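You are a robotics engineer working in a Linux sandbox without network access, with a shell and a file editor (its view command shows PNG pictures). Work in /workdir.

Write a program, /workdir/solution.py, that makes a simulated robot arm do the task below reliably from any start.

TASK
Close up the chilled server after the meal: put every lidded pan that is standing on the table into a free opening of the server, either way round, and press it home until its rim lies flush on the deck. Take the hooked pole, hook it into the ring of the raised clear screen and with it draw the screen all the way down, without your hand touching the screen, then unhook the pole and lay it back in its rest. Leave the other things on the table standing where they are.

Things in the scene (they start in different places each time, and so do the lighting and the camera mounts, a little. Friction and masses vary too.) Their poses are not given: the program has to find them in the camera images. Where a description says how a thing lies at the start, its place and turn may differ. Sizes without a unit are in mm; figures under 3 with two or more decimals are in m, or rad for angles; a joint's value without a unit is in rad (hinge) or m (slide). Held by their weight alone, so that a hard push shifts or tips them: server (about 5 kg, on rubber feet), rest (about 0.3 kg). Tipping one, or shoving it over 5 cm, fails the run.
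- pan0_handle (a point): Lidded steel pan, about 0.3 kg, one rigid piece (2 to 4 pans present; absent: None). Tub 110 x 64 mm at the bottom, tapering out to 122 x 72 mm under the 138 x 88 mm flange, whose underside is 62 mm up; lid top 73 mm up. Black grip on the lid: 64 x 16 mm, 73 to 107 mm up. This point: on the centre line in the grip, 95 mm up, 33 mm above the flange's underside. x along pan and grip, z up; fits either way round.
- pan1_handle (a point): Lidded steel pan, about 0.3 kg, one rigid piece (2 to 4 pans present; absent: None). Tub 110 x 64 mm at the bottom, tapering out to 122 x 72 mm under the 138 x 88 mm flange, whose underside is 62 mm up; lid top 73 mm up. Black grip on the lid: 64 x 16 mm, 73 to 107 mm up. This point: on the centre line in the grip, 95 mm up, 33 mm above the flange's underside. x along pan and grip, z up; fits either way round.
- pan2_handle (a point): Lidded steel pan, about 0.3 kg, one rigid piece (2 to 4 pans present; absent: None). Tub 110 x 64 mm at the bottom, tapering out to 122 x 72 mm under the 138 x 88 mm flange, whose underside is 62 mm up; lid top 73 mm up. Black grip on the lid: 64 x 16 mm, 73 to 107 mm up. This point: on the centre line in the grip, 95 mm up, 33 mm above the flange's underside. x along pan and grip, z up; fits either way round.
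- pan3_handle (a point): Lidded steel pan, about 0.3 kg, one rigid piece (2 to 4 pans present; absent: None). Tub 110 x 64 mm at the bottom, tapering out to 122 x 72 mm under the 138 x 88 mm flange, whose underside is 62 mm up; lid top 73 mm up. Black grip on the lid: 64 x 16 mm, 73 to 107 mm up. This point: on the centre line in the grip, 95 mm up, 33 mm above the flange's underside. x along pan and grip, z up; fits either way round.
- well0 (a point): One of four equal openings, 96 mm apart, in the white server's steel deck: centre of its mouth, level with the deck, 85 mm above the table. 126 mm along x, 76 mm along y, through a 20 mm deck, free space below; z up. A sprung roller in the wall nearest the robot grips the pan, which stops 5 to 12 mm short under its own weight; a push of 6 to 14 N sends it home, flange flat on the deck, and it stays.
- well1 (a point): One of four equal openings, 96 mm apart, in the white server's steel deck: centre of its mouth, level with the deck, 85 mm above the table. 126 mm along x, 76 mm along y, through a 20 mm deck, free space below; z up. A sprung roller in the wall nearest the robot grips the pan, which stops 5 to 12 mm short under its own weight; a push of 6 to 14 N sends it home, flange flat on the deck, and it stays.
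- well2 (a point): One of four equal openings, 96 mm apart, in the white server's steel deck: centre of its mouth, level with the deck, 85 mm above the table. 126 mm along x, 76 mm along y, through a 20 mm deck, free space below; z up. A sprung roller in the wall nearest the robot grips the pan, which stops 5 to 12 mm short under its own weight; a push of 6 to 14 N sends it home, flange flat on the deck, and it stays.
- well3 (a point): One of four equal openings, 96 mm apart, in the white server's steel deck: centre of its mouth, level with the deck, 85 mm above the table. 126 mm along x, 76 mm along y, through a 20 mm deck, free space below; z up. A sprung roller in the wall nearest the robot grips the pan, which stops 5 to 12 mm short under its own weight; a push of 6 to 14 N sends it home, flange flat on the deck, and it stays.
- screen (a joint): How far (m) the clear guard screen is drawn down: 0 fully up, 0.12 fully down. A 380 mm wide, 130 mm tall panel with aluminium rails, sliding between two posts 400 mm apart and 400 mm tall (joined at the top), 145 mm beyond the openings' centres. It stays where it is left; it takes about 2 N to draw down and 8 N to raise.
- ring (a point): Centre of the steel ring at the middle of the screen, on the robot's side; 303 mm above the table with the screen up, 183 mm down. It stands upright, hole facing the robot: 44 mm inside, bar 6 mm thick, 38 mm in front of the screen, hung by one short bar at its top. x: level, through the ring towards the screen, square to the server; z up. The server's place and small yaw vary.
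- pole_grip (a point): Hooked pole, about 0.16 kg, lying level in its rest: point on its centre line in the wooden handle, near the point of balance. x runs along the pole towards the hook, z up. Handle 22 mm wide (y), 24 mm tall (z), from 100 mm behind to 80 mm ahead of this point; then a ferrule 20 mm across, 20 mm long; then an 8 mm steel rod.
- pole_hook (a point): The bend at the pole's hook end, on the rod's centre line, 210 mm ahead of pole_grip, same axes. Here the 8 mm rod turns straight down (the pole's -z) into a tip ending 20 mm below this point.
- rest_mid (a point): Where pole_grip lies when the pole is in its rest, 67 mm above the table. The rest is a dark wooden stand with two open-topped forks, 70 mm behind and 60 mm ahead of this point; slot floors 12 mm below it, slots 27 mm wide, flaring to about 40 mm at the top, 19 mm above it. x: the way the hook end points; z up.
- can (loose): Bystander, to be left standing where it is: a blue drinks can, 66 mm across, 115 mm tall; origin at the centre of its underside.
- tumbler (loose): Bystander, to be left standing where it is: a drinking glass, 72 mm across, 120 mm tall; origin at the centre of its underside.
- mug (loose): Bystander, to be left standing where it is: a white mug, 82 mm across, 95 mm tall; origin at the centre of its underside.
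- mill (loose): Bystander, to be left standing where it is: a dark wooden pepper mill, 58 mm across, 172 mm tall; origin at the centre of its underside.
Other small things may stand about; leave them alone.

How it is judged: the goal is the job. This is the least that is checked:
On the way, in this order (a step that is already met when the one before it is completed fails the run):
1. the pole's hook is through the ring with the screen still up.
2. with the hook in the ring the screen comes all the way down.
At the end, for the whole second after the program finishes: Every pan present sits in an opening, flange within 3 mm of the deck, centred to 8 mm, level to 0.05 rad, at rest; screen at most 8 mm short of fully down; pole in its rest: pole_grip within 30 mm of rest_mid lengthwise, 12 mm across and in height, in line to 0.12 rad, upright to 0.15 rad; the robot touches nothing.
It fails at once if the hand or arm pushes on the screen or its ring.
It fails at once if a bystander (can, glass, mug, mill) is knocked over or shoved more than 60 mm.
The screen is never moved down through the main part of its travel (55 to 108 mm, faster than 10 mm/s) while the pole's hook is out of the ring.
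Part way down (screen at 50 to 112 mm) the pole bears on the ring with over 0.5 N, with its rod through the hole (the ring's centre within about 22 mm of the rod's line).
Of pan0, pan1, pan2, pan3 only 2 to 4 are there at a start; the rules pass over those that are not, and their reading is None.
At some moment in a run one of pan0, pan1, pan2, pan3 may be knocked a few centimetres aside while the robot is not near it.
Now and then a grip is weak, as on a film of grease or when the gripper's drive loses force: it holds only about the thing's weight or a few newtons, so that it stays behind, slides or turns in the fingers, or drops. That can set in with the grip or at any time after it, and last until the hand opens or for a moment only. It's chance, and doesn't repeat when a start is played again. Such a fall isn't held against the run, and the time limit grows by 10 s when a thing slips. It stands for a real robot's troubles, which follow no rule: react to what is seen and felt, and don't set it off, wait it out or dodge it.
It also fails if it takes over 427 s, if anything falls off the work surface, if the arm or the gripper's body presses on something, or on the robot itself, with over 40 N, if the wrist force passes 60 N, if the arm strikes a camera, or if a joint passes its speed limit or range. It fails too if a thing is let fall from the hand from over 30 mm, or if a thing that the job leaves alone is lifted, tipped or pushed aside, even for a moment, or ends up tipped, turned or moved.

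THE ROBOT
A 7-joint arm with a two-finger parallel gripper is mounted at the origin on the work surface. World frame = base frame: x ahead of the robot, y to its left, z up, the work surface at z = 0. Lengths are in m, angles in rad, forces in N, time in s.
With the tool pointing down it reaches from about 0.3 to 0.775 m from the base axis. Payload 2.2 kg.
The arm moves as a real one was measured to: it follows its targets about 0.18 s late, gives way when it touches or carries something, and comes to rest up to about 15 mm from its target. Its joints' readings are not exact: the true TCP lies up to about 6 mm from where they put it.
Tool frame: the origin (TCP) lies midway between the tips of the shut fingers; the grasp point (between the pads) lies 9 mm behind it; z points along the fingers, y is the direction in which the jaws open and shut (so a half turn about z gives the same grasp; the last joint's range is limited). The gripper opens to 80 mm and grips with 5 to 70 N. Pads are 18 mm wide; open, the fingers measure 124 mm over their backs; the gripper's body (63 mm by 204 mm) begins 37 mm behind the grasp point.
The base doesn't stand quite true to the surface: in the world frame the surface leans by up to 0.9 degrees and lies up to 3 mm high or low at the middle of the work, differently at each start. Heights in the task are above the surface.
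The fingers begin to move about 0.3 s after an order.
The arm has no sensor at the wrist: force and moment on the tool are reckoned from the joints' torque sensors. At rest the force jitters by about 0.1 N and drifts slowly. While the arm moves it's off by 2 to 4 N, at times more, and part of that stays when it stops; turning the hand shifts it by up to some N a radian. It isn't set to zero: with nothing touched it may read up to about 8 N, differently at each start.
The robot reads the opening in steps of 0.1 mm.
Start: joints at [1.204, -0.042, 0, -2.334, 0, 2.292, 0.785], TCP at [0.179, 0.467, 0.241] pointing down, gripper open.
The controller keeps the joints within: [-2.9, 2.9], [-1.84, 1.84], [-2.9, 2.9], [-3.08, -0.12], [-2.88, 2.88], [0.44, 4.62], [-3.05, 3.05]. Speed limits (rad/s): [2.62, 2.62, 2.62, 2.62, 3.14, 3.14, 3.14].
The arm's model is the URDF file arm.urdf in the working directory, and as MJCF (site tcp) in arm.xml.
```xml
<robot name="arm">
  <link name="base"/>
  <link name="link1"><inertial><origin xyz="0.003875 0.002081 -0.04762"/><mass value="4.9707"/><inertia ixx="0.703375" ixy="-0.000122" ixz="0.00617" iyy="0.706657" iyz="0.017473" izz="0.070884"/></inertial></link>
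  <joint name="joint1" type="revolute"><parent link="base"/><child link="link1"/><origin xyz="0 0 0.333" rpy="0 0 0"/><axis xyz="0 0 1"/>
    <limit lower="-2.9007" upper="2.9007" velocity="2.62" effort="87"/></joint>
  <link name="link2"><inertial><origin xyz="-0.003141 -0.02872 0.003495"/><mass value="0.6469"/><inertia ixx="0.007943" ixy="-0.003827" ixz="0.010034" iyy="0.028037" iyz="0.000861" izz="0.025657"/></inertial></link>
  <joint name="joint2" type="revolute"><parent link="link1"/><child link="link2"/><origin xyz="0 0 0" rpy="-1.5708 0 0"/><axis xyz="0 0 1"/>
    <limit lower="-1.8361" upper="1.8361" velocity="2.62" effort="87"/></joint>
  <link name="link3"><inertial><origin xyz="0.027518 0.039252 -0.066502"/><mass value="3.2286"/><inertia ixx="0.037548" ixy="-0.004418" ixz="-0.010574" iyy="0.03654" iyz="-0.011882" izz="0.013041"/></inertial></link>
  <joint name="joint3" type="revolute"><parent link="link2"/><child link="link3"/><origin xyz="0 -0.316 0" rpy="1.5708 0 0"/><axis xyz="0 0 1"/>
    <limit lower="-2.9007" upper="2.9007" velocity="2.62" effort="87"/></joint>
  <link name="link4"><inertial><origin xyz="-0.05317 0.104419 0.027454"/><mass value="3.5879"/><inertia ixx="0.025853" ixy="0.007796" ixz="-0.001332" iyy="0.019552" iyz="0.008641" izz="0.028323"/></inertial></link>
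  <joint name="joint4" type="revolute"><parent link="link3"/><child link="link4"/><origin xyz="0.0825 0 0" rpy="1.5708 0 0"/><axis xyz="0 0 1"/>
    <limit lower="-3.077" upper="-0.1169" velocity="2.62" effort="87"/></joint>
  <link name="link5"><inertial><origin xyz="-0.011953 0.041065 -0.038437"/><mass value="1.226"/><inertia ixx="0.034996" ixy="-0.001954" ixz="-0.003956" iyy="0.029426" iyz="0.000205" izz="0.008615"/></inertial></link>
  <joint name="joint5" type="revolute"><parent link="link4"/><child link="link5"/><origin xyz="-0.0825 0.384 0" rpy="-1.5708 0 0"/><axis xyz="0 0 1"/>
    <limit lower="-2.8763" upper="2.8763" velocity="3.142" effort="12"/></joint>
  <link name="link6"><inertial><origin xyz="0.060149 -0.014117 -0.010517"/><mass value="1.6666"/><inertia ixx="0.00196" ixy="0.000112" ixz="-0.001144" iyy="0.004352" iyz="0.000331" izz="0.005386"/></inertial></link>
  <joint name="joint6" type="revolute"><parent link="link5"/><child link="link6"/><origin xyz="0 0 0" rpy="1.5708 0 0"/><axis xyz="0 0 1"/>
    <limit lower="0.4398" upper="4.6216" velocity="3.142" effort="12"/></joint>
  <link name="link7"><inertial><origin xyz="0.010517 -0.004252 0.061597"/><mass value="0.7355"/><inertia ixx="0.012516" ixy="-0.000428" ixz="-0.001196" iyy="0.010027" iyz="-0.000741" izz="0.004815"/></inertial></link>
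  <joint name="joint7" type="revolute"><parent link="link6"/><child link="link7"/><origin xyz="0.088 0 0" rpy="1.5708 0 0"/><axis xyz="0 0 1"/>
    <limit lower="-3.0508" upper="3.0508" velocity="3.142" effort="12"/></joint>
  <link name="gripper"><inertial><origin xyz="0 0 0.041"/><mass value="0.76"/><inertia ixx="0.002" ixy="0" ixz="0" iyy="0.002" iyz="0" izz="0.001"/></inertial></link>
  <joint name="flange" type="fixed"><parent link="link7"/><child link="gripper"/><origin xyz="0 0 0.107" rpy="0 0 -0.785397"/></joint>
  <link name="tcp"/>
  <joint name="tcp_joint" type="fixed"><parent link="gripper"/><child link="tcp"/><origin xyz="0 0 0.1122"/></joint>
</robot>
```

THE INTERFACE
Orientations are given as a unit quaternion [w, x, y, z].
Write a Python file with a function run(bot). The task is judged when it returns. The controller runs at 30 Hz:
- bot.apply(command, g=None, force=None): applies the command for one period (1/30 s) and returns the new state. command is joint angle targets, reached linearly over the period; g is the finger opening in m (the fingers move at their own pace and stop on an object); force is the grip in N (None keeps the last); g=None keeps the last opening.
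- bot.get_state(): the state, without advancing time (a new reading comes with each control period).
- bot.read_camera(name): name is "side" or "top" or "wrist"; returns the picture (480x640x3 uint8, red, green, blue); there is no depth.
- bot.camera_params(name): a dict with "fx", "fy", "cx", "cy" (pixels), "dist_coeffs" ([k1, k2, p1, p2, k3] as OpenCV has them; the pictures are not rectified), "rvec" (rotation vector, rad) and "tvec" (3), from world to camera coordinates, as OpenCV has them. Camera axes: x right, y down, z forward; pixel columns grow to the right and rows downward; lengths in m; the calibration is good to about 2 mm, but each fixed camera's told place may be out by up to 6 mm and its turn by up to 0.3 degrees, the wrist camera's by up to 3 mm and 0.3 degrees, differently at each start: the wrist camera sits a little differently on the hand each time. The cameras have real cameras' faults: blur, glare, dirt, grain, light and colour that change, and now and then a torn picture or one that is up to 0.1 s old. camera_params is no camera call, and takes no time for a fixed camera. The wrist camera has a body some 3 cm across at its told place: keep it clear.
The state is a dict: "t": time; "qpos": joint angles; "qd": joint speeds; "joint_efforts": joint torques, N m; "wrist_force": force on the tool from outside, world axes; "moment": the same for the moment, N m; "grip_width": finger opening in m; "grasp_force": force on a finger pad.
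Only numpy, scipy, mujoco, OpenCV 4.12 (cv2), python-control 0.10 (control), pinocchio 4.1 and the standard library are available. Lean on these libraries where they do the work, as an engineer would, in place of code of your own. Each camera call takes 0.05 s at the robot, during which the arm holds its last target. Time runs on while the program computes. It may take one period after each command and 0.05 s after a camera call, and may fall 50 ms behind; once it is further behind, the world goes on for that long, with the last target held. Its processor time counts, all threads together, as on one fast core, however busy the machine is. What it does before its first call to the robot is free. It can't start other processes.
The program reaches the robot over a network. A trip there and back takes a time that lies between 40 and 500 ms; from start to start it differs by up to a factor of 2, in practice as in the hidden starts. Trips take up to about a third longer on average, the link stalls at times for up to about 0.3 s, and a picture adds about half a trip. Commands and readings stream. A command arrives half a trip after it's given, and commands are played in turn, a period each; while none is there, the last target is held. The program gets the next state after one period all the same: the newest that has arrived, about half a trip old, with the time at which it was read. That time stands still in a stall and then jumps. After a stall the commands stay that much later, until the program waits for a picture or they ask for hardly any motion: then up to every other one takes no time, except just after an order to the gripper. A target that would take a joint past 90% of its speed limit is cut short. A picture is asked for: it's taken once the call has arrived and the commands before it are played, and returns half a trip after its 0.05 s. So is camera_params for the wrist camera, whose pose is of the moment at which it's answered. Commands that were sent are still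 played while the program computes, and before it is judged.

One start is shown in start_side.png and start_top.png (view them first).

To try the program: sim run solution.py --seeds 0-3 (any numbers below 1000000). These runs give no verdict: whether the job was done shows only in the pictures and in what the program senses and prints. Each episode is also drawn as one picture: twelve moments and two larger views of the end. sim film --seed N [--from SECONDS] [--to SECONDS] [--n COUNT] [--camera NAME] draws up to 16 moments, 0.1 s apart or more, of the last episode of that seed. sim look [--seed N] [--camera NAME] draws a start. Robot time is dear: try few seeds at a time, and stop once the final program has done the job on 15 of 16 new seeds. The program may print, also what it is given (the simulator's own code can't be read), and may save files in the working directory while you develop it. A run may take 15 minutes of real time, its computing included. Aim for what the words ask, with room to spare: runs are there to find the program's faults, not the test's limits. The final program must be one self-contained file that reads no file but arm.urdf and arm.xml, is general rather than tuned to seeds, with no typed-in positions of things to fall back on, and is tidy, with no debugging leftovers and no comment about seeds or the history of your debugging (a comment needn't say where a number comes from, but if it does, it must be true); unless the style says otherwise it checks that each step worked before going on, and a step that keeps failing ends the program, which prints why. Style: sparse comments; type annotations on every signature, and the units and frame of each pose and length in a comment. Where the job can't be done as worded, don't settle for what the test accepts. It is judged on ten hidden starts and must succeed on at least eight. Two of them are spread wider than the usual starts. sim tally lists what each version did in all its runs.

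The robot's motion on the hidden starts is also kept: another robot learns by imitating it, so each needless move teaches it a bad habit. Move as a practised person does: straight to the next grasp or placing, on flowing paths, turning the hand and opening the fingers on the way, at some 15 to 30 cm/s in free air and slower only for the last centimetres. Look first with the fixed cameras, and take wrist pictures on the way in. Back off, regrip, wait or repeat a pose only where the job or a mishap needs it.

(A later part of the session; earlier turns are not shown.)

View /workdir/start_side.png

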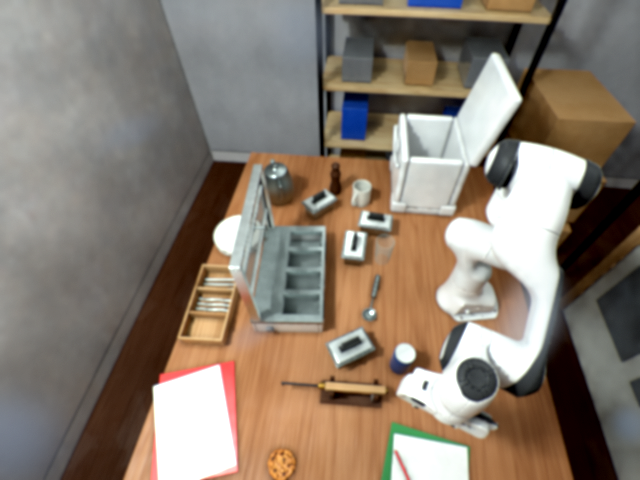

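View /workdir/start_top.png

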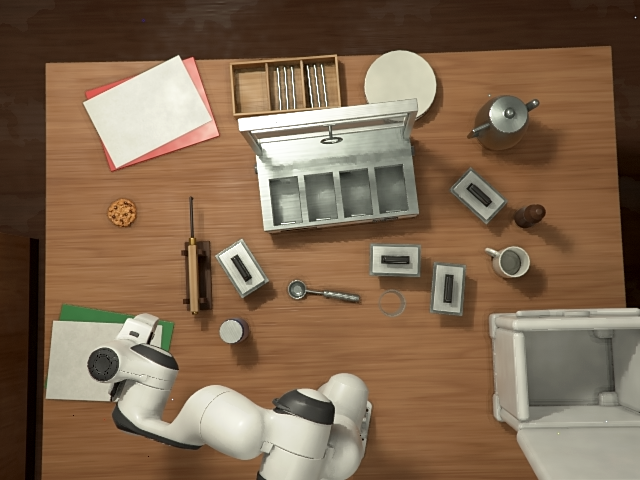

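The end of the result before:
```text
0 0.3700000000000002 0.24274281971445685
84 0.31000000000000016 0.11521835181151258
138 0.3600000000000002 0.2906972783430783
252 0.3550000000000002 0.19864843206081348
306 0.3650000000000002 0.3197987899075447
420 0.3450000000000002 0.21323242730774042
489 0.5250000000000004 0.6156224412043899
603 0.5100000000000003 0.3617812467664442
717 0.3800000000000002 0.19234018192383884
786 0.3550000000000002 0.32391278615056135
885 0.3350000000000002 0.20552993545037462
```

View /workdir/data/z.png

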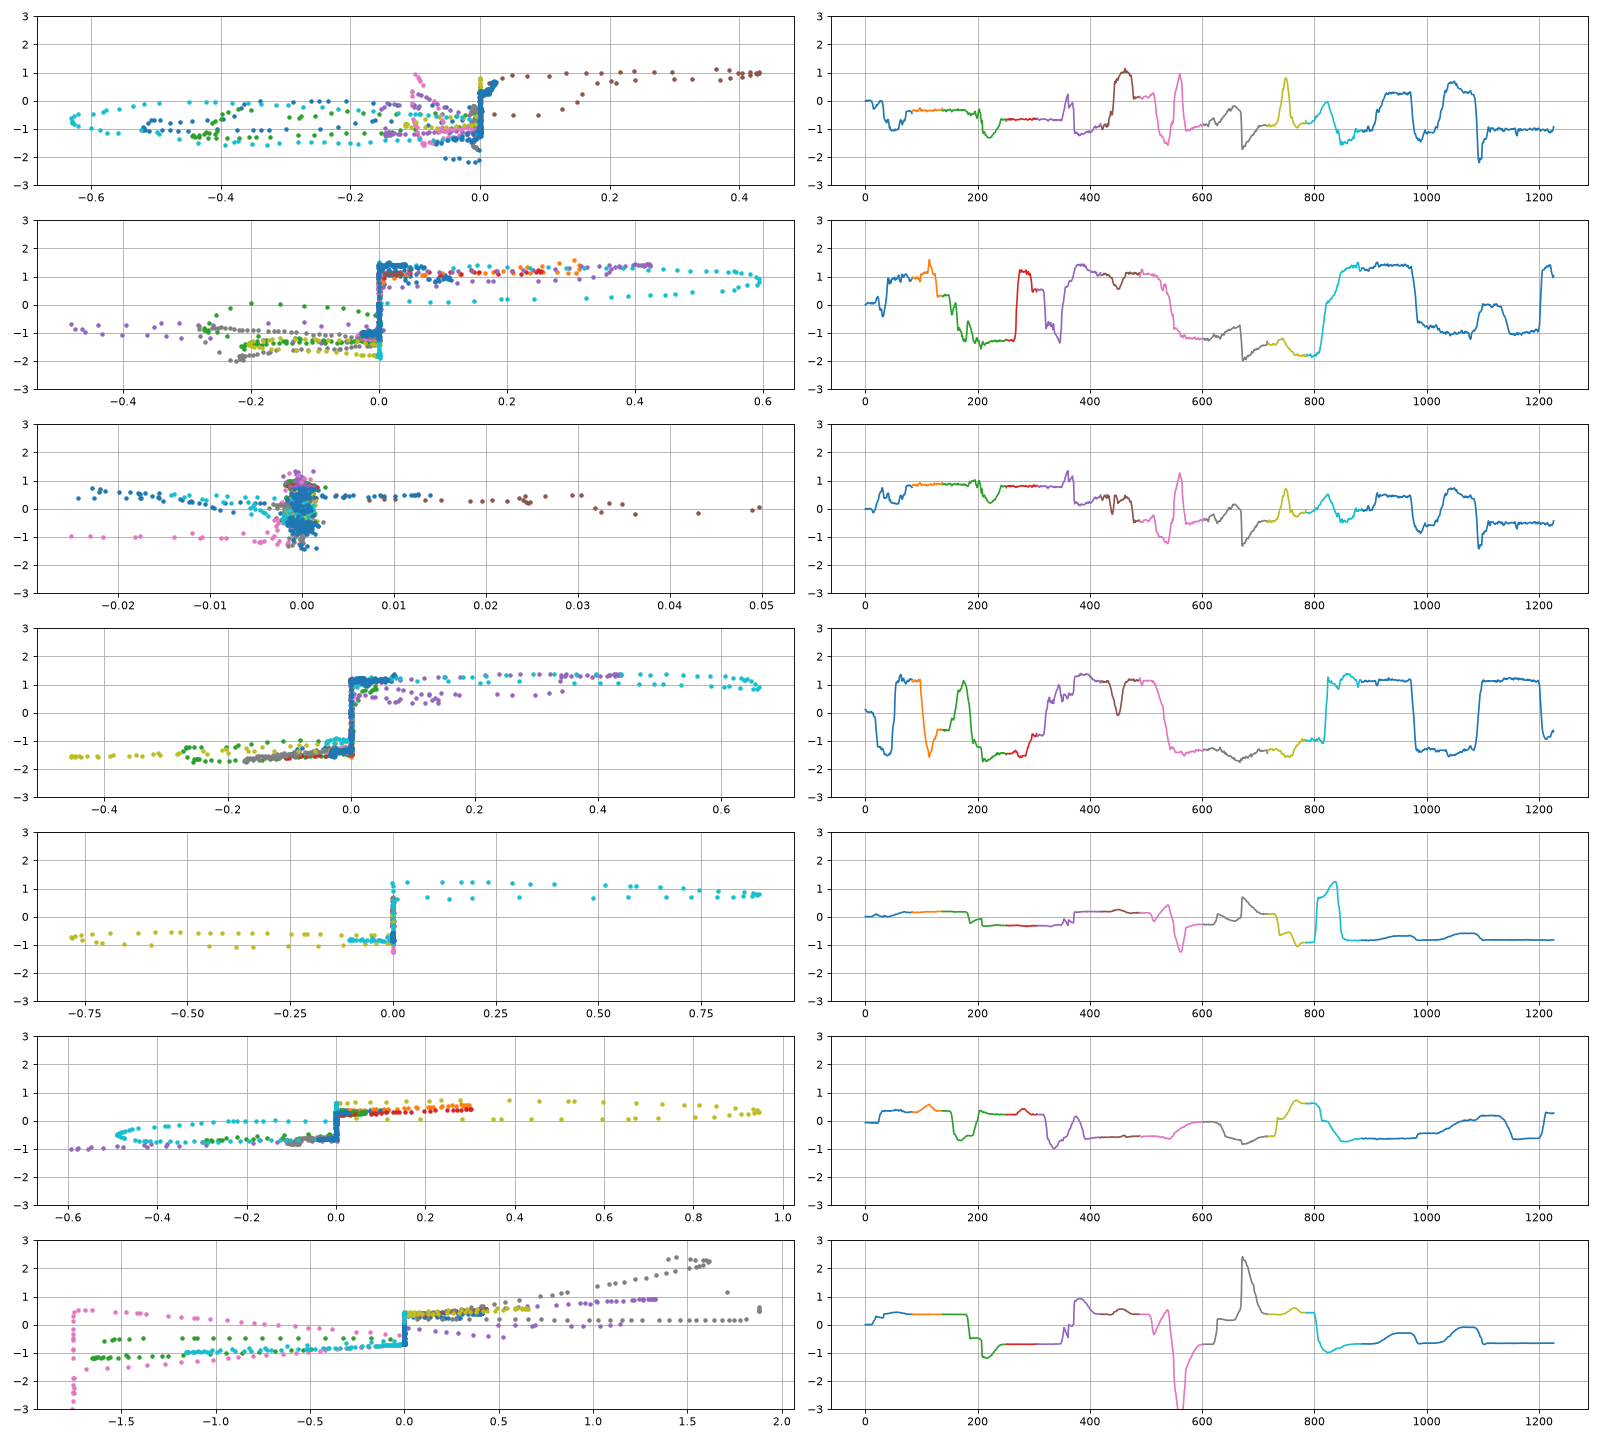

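```bash
cd /workdir; python -c "
import pickle,cv2,numpy as np
log,pics=pickle.load(open('data/ex0.pkl','rb'))
P={(p[0],p[1]):p[2][...,::-1] for p in pics}
z=lambda im,x,y,w=200,h=200:cv2.resize(im[y:y+h,x:x+w],(w*5//2,h*5//2),interpolation=cv2.INTER_CUBIC)
r1=np.hstack([z(P['panlo','wrist'],225,180),z(P['w2','wrist'],130,0),z(P['w1','wrist'],350,220)])
r2=np.hstack([z(P['polelo','wrist'],240,60),z(P['w2','wrist'],420,70),z(P['polehi','wrist'],440,150)])
r3=np.hstack([z(P['ringt','wrist'],240,0),cv2.resize(P['0','top'][290:420,70:200],(500,500),interpolation=2),cv2.resize(P['0','side'][140:270,215:345],(500,500),interpolation=2)])
cv2.imwrite('data/z.png',np.vstack([r1,r2,r3]))
"
cat > dev/cap.py <<'E'
import pickle, time
def run(bot):
    d={"top":[bot.read_camera("top")],"top_p":bot.camera_params("top")}
    d["side"]=[bot.read_camera("side")];d["side_p"]=bot.camera_params("side")
    n=time.time_ns();print(n)
    pickle.dump(d,open("/workdir/data/cap_%d.pkl"%n,"wb"))
E
for s in $(seq 40 119); do p=$(sim look --seed $s --camera top | awk '{print $2}'); mv $p data/top_$s.png; done
```

View /workdir/data/z.png

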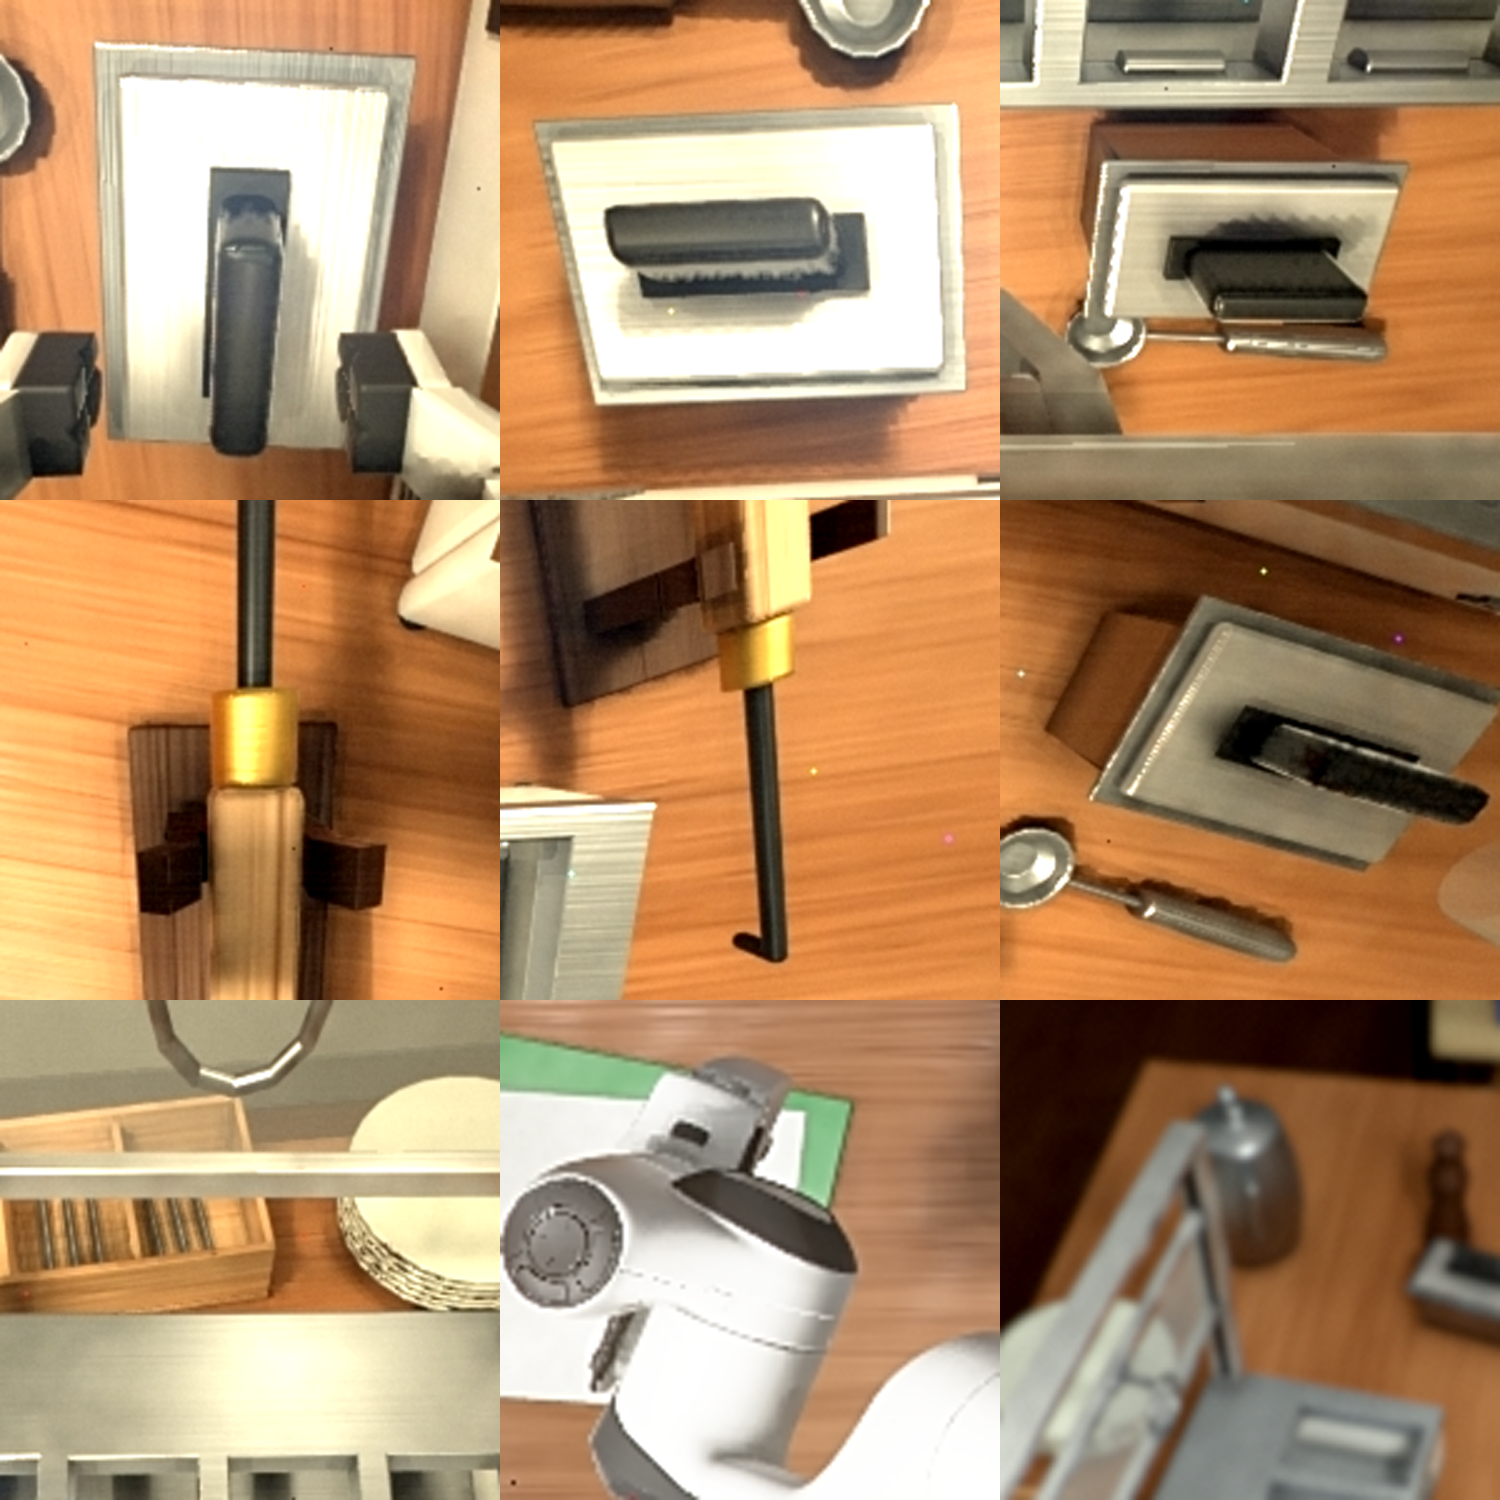

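```bash
cd /workdir; mkdir -p src; cat > src/a_head.py <<'E'
"""Close up the chilled server: seat the pans, then draw the screen down with the hooked pole.

Lengths are in m, angles in rad, forces in N, times in s. A pose is a 4x4 matrix, in the
world (robot base) frame unless its comment names another frame.
"""
from collections import deque
from collections.abc import Callable, Iterable, Sequence
from dataclasses import dataclass, field
from itertools import product
from typing import Any

import cv2
import mujoco
import numpy as np
from numpy.linalg import inv, norm
from scipy.interpolate import BSpline
from scipy.spatial.transform import Rotation

Array = np.ndarray
Vec = Sequence[float] | Array
Box = tuple[Array, Array]  # pose of the centre; half sizes, m

cv2.setNumThreads(1)


# ---------------------------------------------------------------- geometry

def pose(xyz: Vec = (0, 0, 0), yaw: float = 0.0, pitch: float = 0.0, roll: float = 0.0) -> Array:
    """xyz in m; turns in rad about z, then the new y, then the new x."""
    out = np.eye(4)
    out[:3, :3] = Rotation.from_euler("ZYX", [yaw, pitch, roll]).as_matrix()
    out[:3, 3] = xyz
    return out


def nudge(step: Vec) -> Array:
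    """Pose of a shift (m) and a rotation vector (rad)."""
    out = np.eye(4)
    out[:3, :3] = cv2.Rodrigues(np.array(step[3:], float))[0]
    out[:3, 3] = step[:3]
    return out


def offset(a: Array, b: Array) -> Array:
    """Shift (m) and rotation vector (rad) from pose a to pose b, in a's frame."""
    rel = inv(a) @ b
    return np.r_[rel[:3, 3], Rotation.from_matrix(rel[:3, :3]).as_rotvec()]


def carry(frame: Array, points: Array) -> Array:
    """Points (m) given in a frame, expressed in that frame's parent."""
    return points @ frame[:3, :3].T + frame[:3, 3]


def raised(frame: Array, height: float) -> Array:
    """The pose moved up the world's z by height, m."""
    out = frame.copy()
    out[2, 3] += height
    return out


def yaw_of(frame: Array) -> float:
    return float(np.arctan2(frame[1, 0], frame[0, 0]))


def tilt_of(frame: Array) -> float:
    return float(np.arccos(np.clip(frame[2, 2], -1, 1)))


def box(x: Vec, y: Vec, z: Vec) -> Box:
    """Box from its (low, high) limits in m."""
    limits = np.array([x, y, z], float)
    return pose(limits.mean(1)), np.abs(np.diff(limits)[:, 0]) / 2


def placed(frame: Array, boxes: Iterable[Box]) -> list[Box]:
    return [(frame @ centre, half) for centre, half in boxes]

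E
cat > src/c_vision.py <<'E'

# ---------------------------------------------------------------- vision

class View:
    """An undistorted picture, with the pose of the camera that took it."""

    def __init__(self, image: Array, params: dict[str, Any], camera: Array | None = None) -> None:
        self.lens = np.array([[params["fx"], 0, params["cx"]], [0, params["fy"], params["cy"]], [0, 0, 1]])
        if np.any(params["dist_coeffs"]):
            image = cv2.undistort(image, self.lens, np.asarray(params["dist_coeffs"], float))
        self.image = cv2.GaussianBlur(image.astype(np.float32), (0, 0), 0.7)
        self.camera = camera_pose(params) if camera is None else camera
        self.eye = self.camera[:3, 3]
        self.matrix = self.lens @ inv(self.camera)[:3]
        self.hand: list[Box] = []  # parts of the robot that block this view
        self.noise = 0.5 + float(np.median(np.abs(cv2.Laplacian(self.image[::2, ::2, 1], -1)))) / 4

    def project(self, points: Array) -> Array:
        """Pixels of world points (m)."""
        h = points @ self.matrix[:, :3].T + self.matrix[:, 3]
        return h[..., :2] / np.maximum(h[..., 2:], 1e-3)

    def sample(self, pixels: Array) -> Array:
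        return cv2.remap(self.image, pixels.astype(np.float32), None, cv2.INTER_LINEAR,
                         borderMode=cv2.BORDER_REPLICATE)

    def sees(self, points: Array, blockers: Iterable[Box] = ()) -> Array:
        """Which world points (m) are in the picture and hidden by no box."""
        pixels = self.project(points)
        seen = np.all((pixels > 4) & (pixels < np.array(self.image.shape[1::-1]) - 5), axis=1)
        for centre, half in (*self.hand, *blockers):
            back = inv(centre)
            eye = carry(back, self.eye)
            ray = carry(back, points) - eye + 1e-12
            a, b = (-half - eye) / ray, (half - eye) / ray
            enter, leave = np.minimum(a, b).max(1), np.maximum(a, b).min(1)
            seen &= (enter > leave) | (enter > 0.995) | (leave < 0)
        return seen

    def plan_view(self, grid: Array, shape: Vec, cell: float) -> Array:
        """The picture laid on the xy plane of pose grid: columns along x, rows along y, cell m each."""
        warp = self.matrix @ grid[:, [0, 1, 3]] @ np.diag([cell, cell, 1])
        return cv2.warpPerspective(self.image, warp, (int(shape[0]), int(shape[1])),
                                   flags=cv2.INTER_LINEAR | cv2.WARP_INVERSE_MAP, borderMode=cv2.BORDER_REPLICATE)


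def camera_pose(params: dict[str, Any]) -> Array:
    return inv(nudge(np.r_[np.ravel(params["tvec"]), np.ravel(params["rvec"])]))


@dataclass
class Fit:
    pose: Array
    support: float  # share of the visible outline that lies on an edge in the picture
    count: int  # outline points that do


def fit(view: View, edges: Array, start: Array, sigma: Vec, solids: Sequence[Box] = (),
        blockers: Sequence[Box] = (), reach: float = 5.0) -> Fit:
    """Pull a thing's outline onto the picture's edges, starting at most reach pixels away.

    sigma: how far off pose start may be along and about its own axes (m, rad).
    solids: the thing's own boxes, in its frame; blockers: other boxes, world frame.
    """
    frame, prior = start, np.diag(1 / np.square(sigma))
    shifts, along = np.arange(-8, 8.1, 0.5), np.array([-2.0, 0.0, 2.0])
    edges = edges[view.sees(carry(start, edges[:, :3]), [*placed(start, solids), *blockers])]
    if len(edges) < 8:
        return Fit(start, 0.0, 0)
    for width in (reach, reach * 0.6, 2.0, 1.2):
        points, tangents = carry(frame, edges[:, :3]), edges[:, 3:6] @ frame[:3, :3].T
        sideways = np.cross(tangents, points - view.eye)
        points = points + edges[:, 6:] * sideways / norm(sideways, axis=1, keepdims=True)
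        pixels = view.project(points)
        run_px = view.project(points + 1e-4 * tangents) - pixels
        run_px /= norm(run_px, axis=1, keepdims=True) + 1e-12
        normal = run_px[:, ::-1] * [-1, 1]
        across = pixels[:, None] + shifts[:, None] * normal[:, None]
        profile = np.mean([view.sample(across + k * run_px[:, None]) for k in along], axis=0)
        slope = norm(profile[:, 2:] - profile[:, :-2], axis=2)
        before, peak, after = slope[:, :-2], slope[:, 1:-1], slope[:, 2:]
        where = shifts[2:-2] + 0.25 * (after - before) / np.maximum(2 * peak - before - after, 1e-6)
        floor = 1.5 * view.noise + 0.25 * slope.max(1, keepdims=True)
        strength = np.where((peak >= before) & (peak > after), peak ** 2 / (peak ** 2 + floor ** 2), 0)
        best = np.argmax(strength * np.exp(-0.5 * (shifts[2:-2] / width) ** 2), axis=1)[:, None]
        gap, strength = (np.take_along_axis(a, best, 1)[:, 0] for a in (where, strength))
        gap = np.where(strength > 0, gap, 99.0)
        local = carry(inv(frame), points)
        slopes = np.stack([((view.project(carry(frame @ nudge(1e-5 * axis), local)) - pixels) * normal).sum(1)
                           for axis in np.eye(6)], axis=1) / 1e-5
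        drift, step = offset(start, frame), np.zeros(6)
        for scale in (width, width / 2, width / 2):
            weight = 0.25 * strength / (1 + ((gap - slopes @ step) / scale) ** 2) ** 2
            weighted = slopes.T * weight
            step = np.linalg.solve(weighted @ slopes + prior, weighted @ gap - prior @ drift)
        frame = frame @ nudge(step)
    on_edge = strength * (np.abs(gap - slopes @ step) < 1.2)
    return Fit(frame, float(on_edge.mean()), int((on_edge > 0.4).sum()))

E
cat > src/b_models.py <<'E'

# ---------------------------------------------------------------- the things

def line(a: Vec, b: Vec, radius: float = 0.0, step: float = 0.005) -> Array:
    """Outline samples from a to b (m): point, direction, and signed radius of a rounded edge."""
    a, b = np.array(a, float), np.array(b, float)
    n = max(2, round(norm(b - a) / step))
    points = a + ((np.arange(n) + 0.5) / n)[:, None] * (b - a)
    return np.c_[points, np.tile(np.r_[(b - a) / norm(b - a), radius], (n, 1))]


def rectangle(x: float, y: float, centre: Vec, radius: float = 0.0, step: float = 0.005) -> Array:
    """Outline of a level rectangle with half sizes x and y, m."""
    corners = np.array([[x, y, 0], [-x, y, 0], [-x, -y, 0], [x, -y, 0]]) + centre
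    return np.vstack([line(corners[i - 1], corners[i], -radius, step) for i in range(4)])

E
cat > dev/meas.py <<'E'
exec(''.join(open('src/'+f).read() for f in ('a_head.py','b_models.py','c_vision.py')))
import pickle
np.set_printoptions(precision=4,suppress=True,linewidth=150)
log,pics=pickle.load(open('data/ex0.pkl','rb'))
V={(p[0],p[1]):View(p[2],p[4]) for p in pics}
W=np.vstack([rectangle(.063,.038,(0,y,0),step=.008) for y in (-.144,-.048,.048,.144)])
S=pose((.585,.055,.085),-.1)
out=[]
for n in ('ringt','ring','w0','w1','w2'):
    v=V[n,'wrist']
    best=max((fit(v,W,S@pose((a,b,0)),[.01,.01,.005,.01,.01,.02]) for a in (-.006,0,.006) for b in (-.006,0,.006)),key=lambda f:f.support)
    S=best.pose;print(n,S[:3,3],Rotation.from_matrix(S[:3,:3]).as_euler('ZYX'),best.support)
    if n in('ringt','w0','w1'):
        im=v.plan_view(S@pose((.2,.25,0),-np.pi/2,0,np.pi),(1000,640),.0005).clip(0,255).astype('uint8')[...,::-1].copy()
        for x in range(-100,200,20):cv2.line(im,(0,400-2*x),(1000,400-2*x),(0,255,0),1) if x in(-80,160) else 0
        for y in (-210,210):cv2.line(im,(500-2*y,0),(500-2*y,640),(0,255,0),1)
        out.append(im)
    if n=='ringt':
        im=v.plan_view(S@pose((.107,.25,.32),-np.pi/2,0,-np.pi/2),(1000,640),.0005).clip(0,255).astype('uint8')[...,::-1].copy()
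        cv2.circle(im,(500,int((.32-.218)/.0005)),50,(0,255,0));out.append(im)
cv2.imwrite('data/z.png',np.vstack([np.hstack(out[:2]),np.hstack(out[2:])]))
E
python dev/meas.py
```

View /workdir/data/z.png

```text
ringt [0.5815 0.0462 0.0931] [-0.0811 -0.0026 -0.0009] 0.6143491268157959
ring [0.5842 0.0431 0.0968] [-0.0817 -0.0062 -0.0025] 0.7118934392929077
w0 [0.5833 0.0416 0.0943] [-0.0743 -0.004  -0.0009] 0.738872766494751
w1 [0.5831 0.0411 0.0899] [-0.0804 -0.0034 -0.0017] 0.6836302280426025
w2 [0.5854 0.0425 0.0948] [-0.0794 -0.0062 -0.0053] 0.5715808868408203
```

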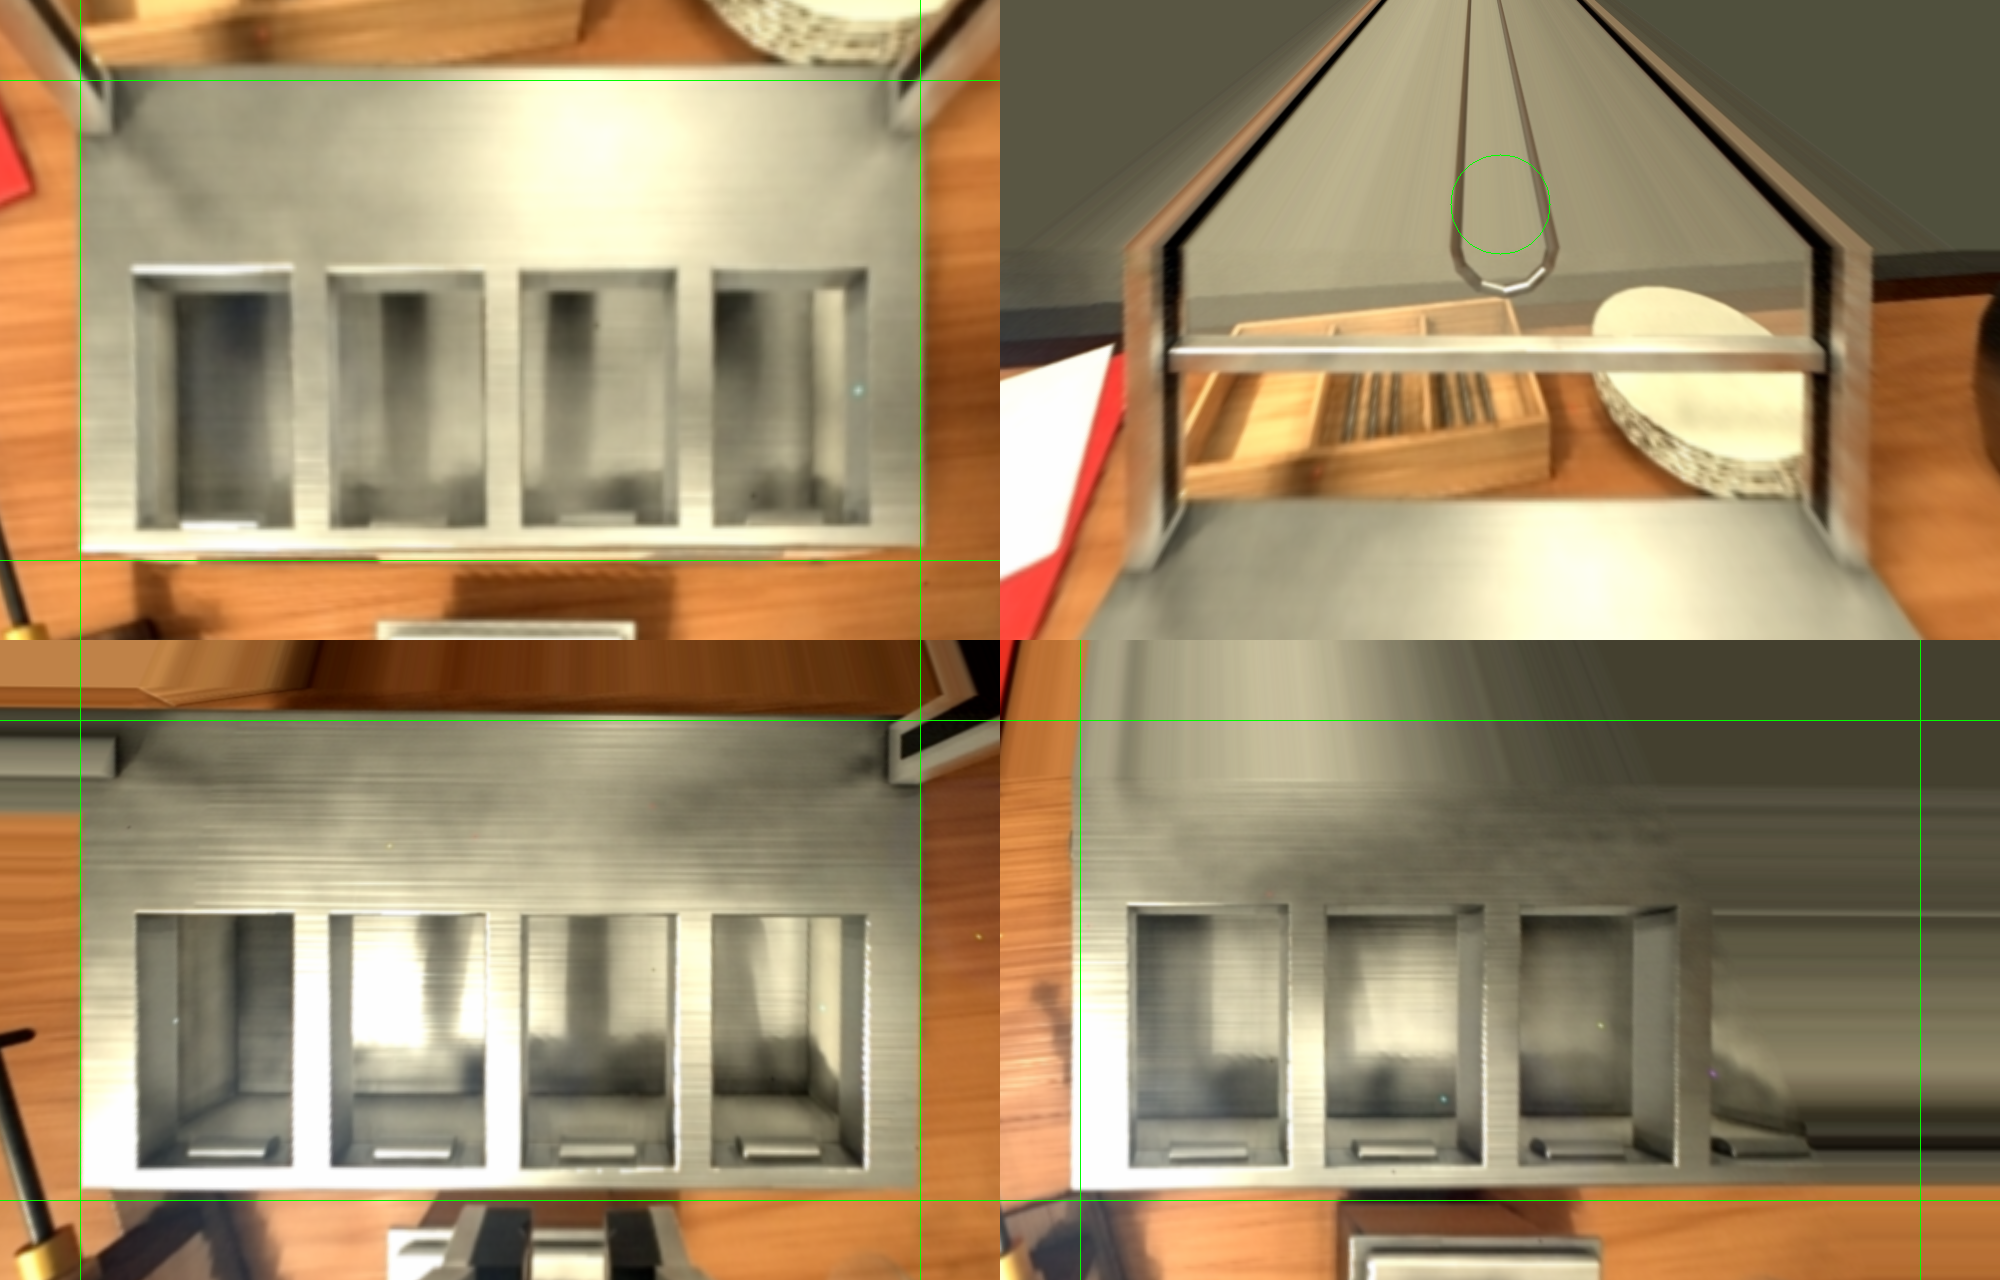

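```bash
cd /workdir; cat >> dev/meas.py <<'E'
S=pose((.583,.043,.085),-.08)
out=[]
for c in('side','top'):
  row=[]
  for n in('0','ring'):
    v=V[n,c];ctr=v.project(carry(S,np.array([.12,0,.2]))).astype(int)
    im=cv2.resize(v.image[ctr[1]-70:ctr[1]+70,ctr[0]-95:ctr[0]+95,::-1].astype('uint8'),None,fx=5,fy=5,interpolation=2)
    a=np.linspace(0,6.28,12);P=np.vstack([np.c_[a*0+.107,.025*np.cos(a),.218+.025*np.sin(a)],rectangle(.063,.038,(0,.048,0),step=.02)[:,:3],rectangle(.015,.21,(.145,0,.315),step=.03)[:,:3]])
    for p in (v.project(carry(S,P))-ctr+[95,70]+.4)*5:cv2.circle(im,tuple(p.astype(int)),1,(0,0,255),-1)
    row.append(im)
  out.append(np.hstack(row))
cv2.imwrite('data/z.png',np.vstack(out))
E
python dev/meas.py
```

View /workdir/data/z.png

View /workdir/pics/film_5_0.png

```text
ringt [0.5815 0.0462 0.0931] [-0.0811 -0.0026 -0.0009] 0.6143491268157959
ring [0.5842 0.0431 0.0968] [-0.0817 -0.0062 -0.0025] 0.7118934392929077
w0 [0.5833 0.0416 0.0943] [-0.0743 -0.004  -0.0009] 0.738872766494751
w1 [0.5831 0.0411 0.0899] [-0.0804 -0.0034 -0.0017] 0.6836302280426025
w2 [0.5854 0.0425 0.0948] [-0.0794 -0.0062 -0.0053] 0.5715808868408203
```

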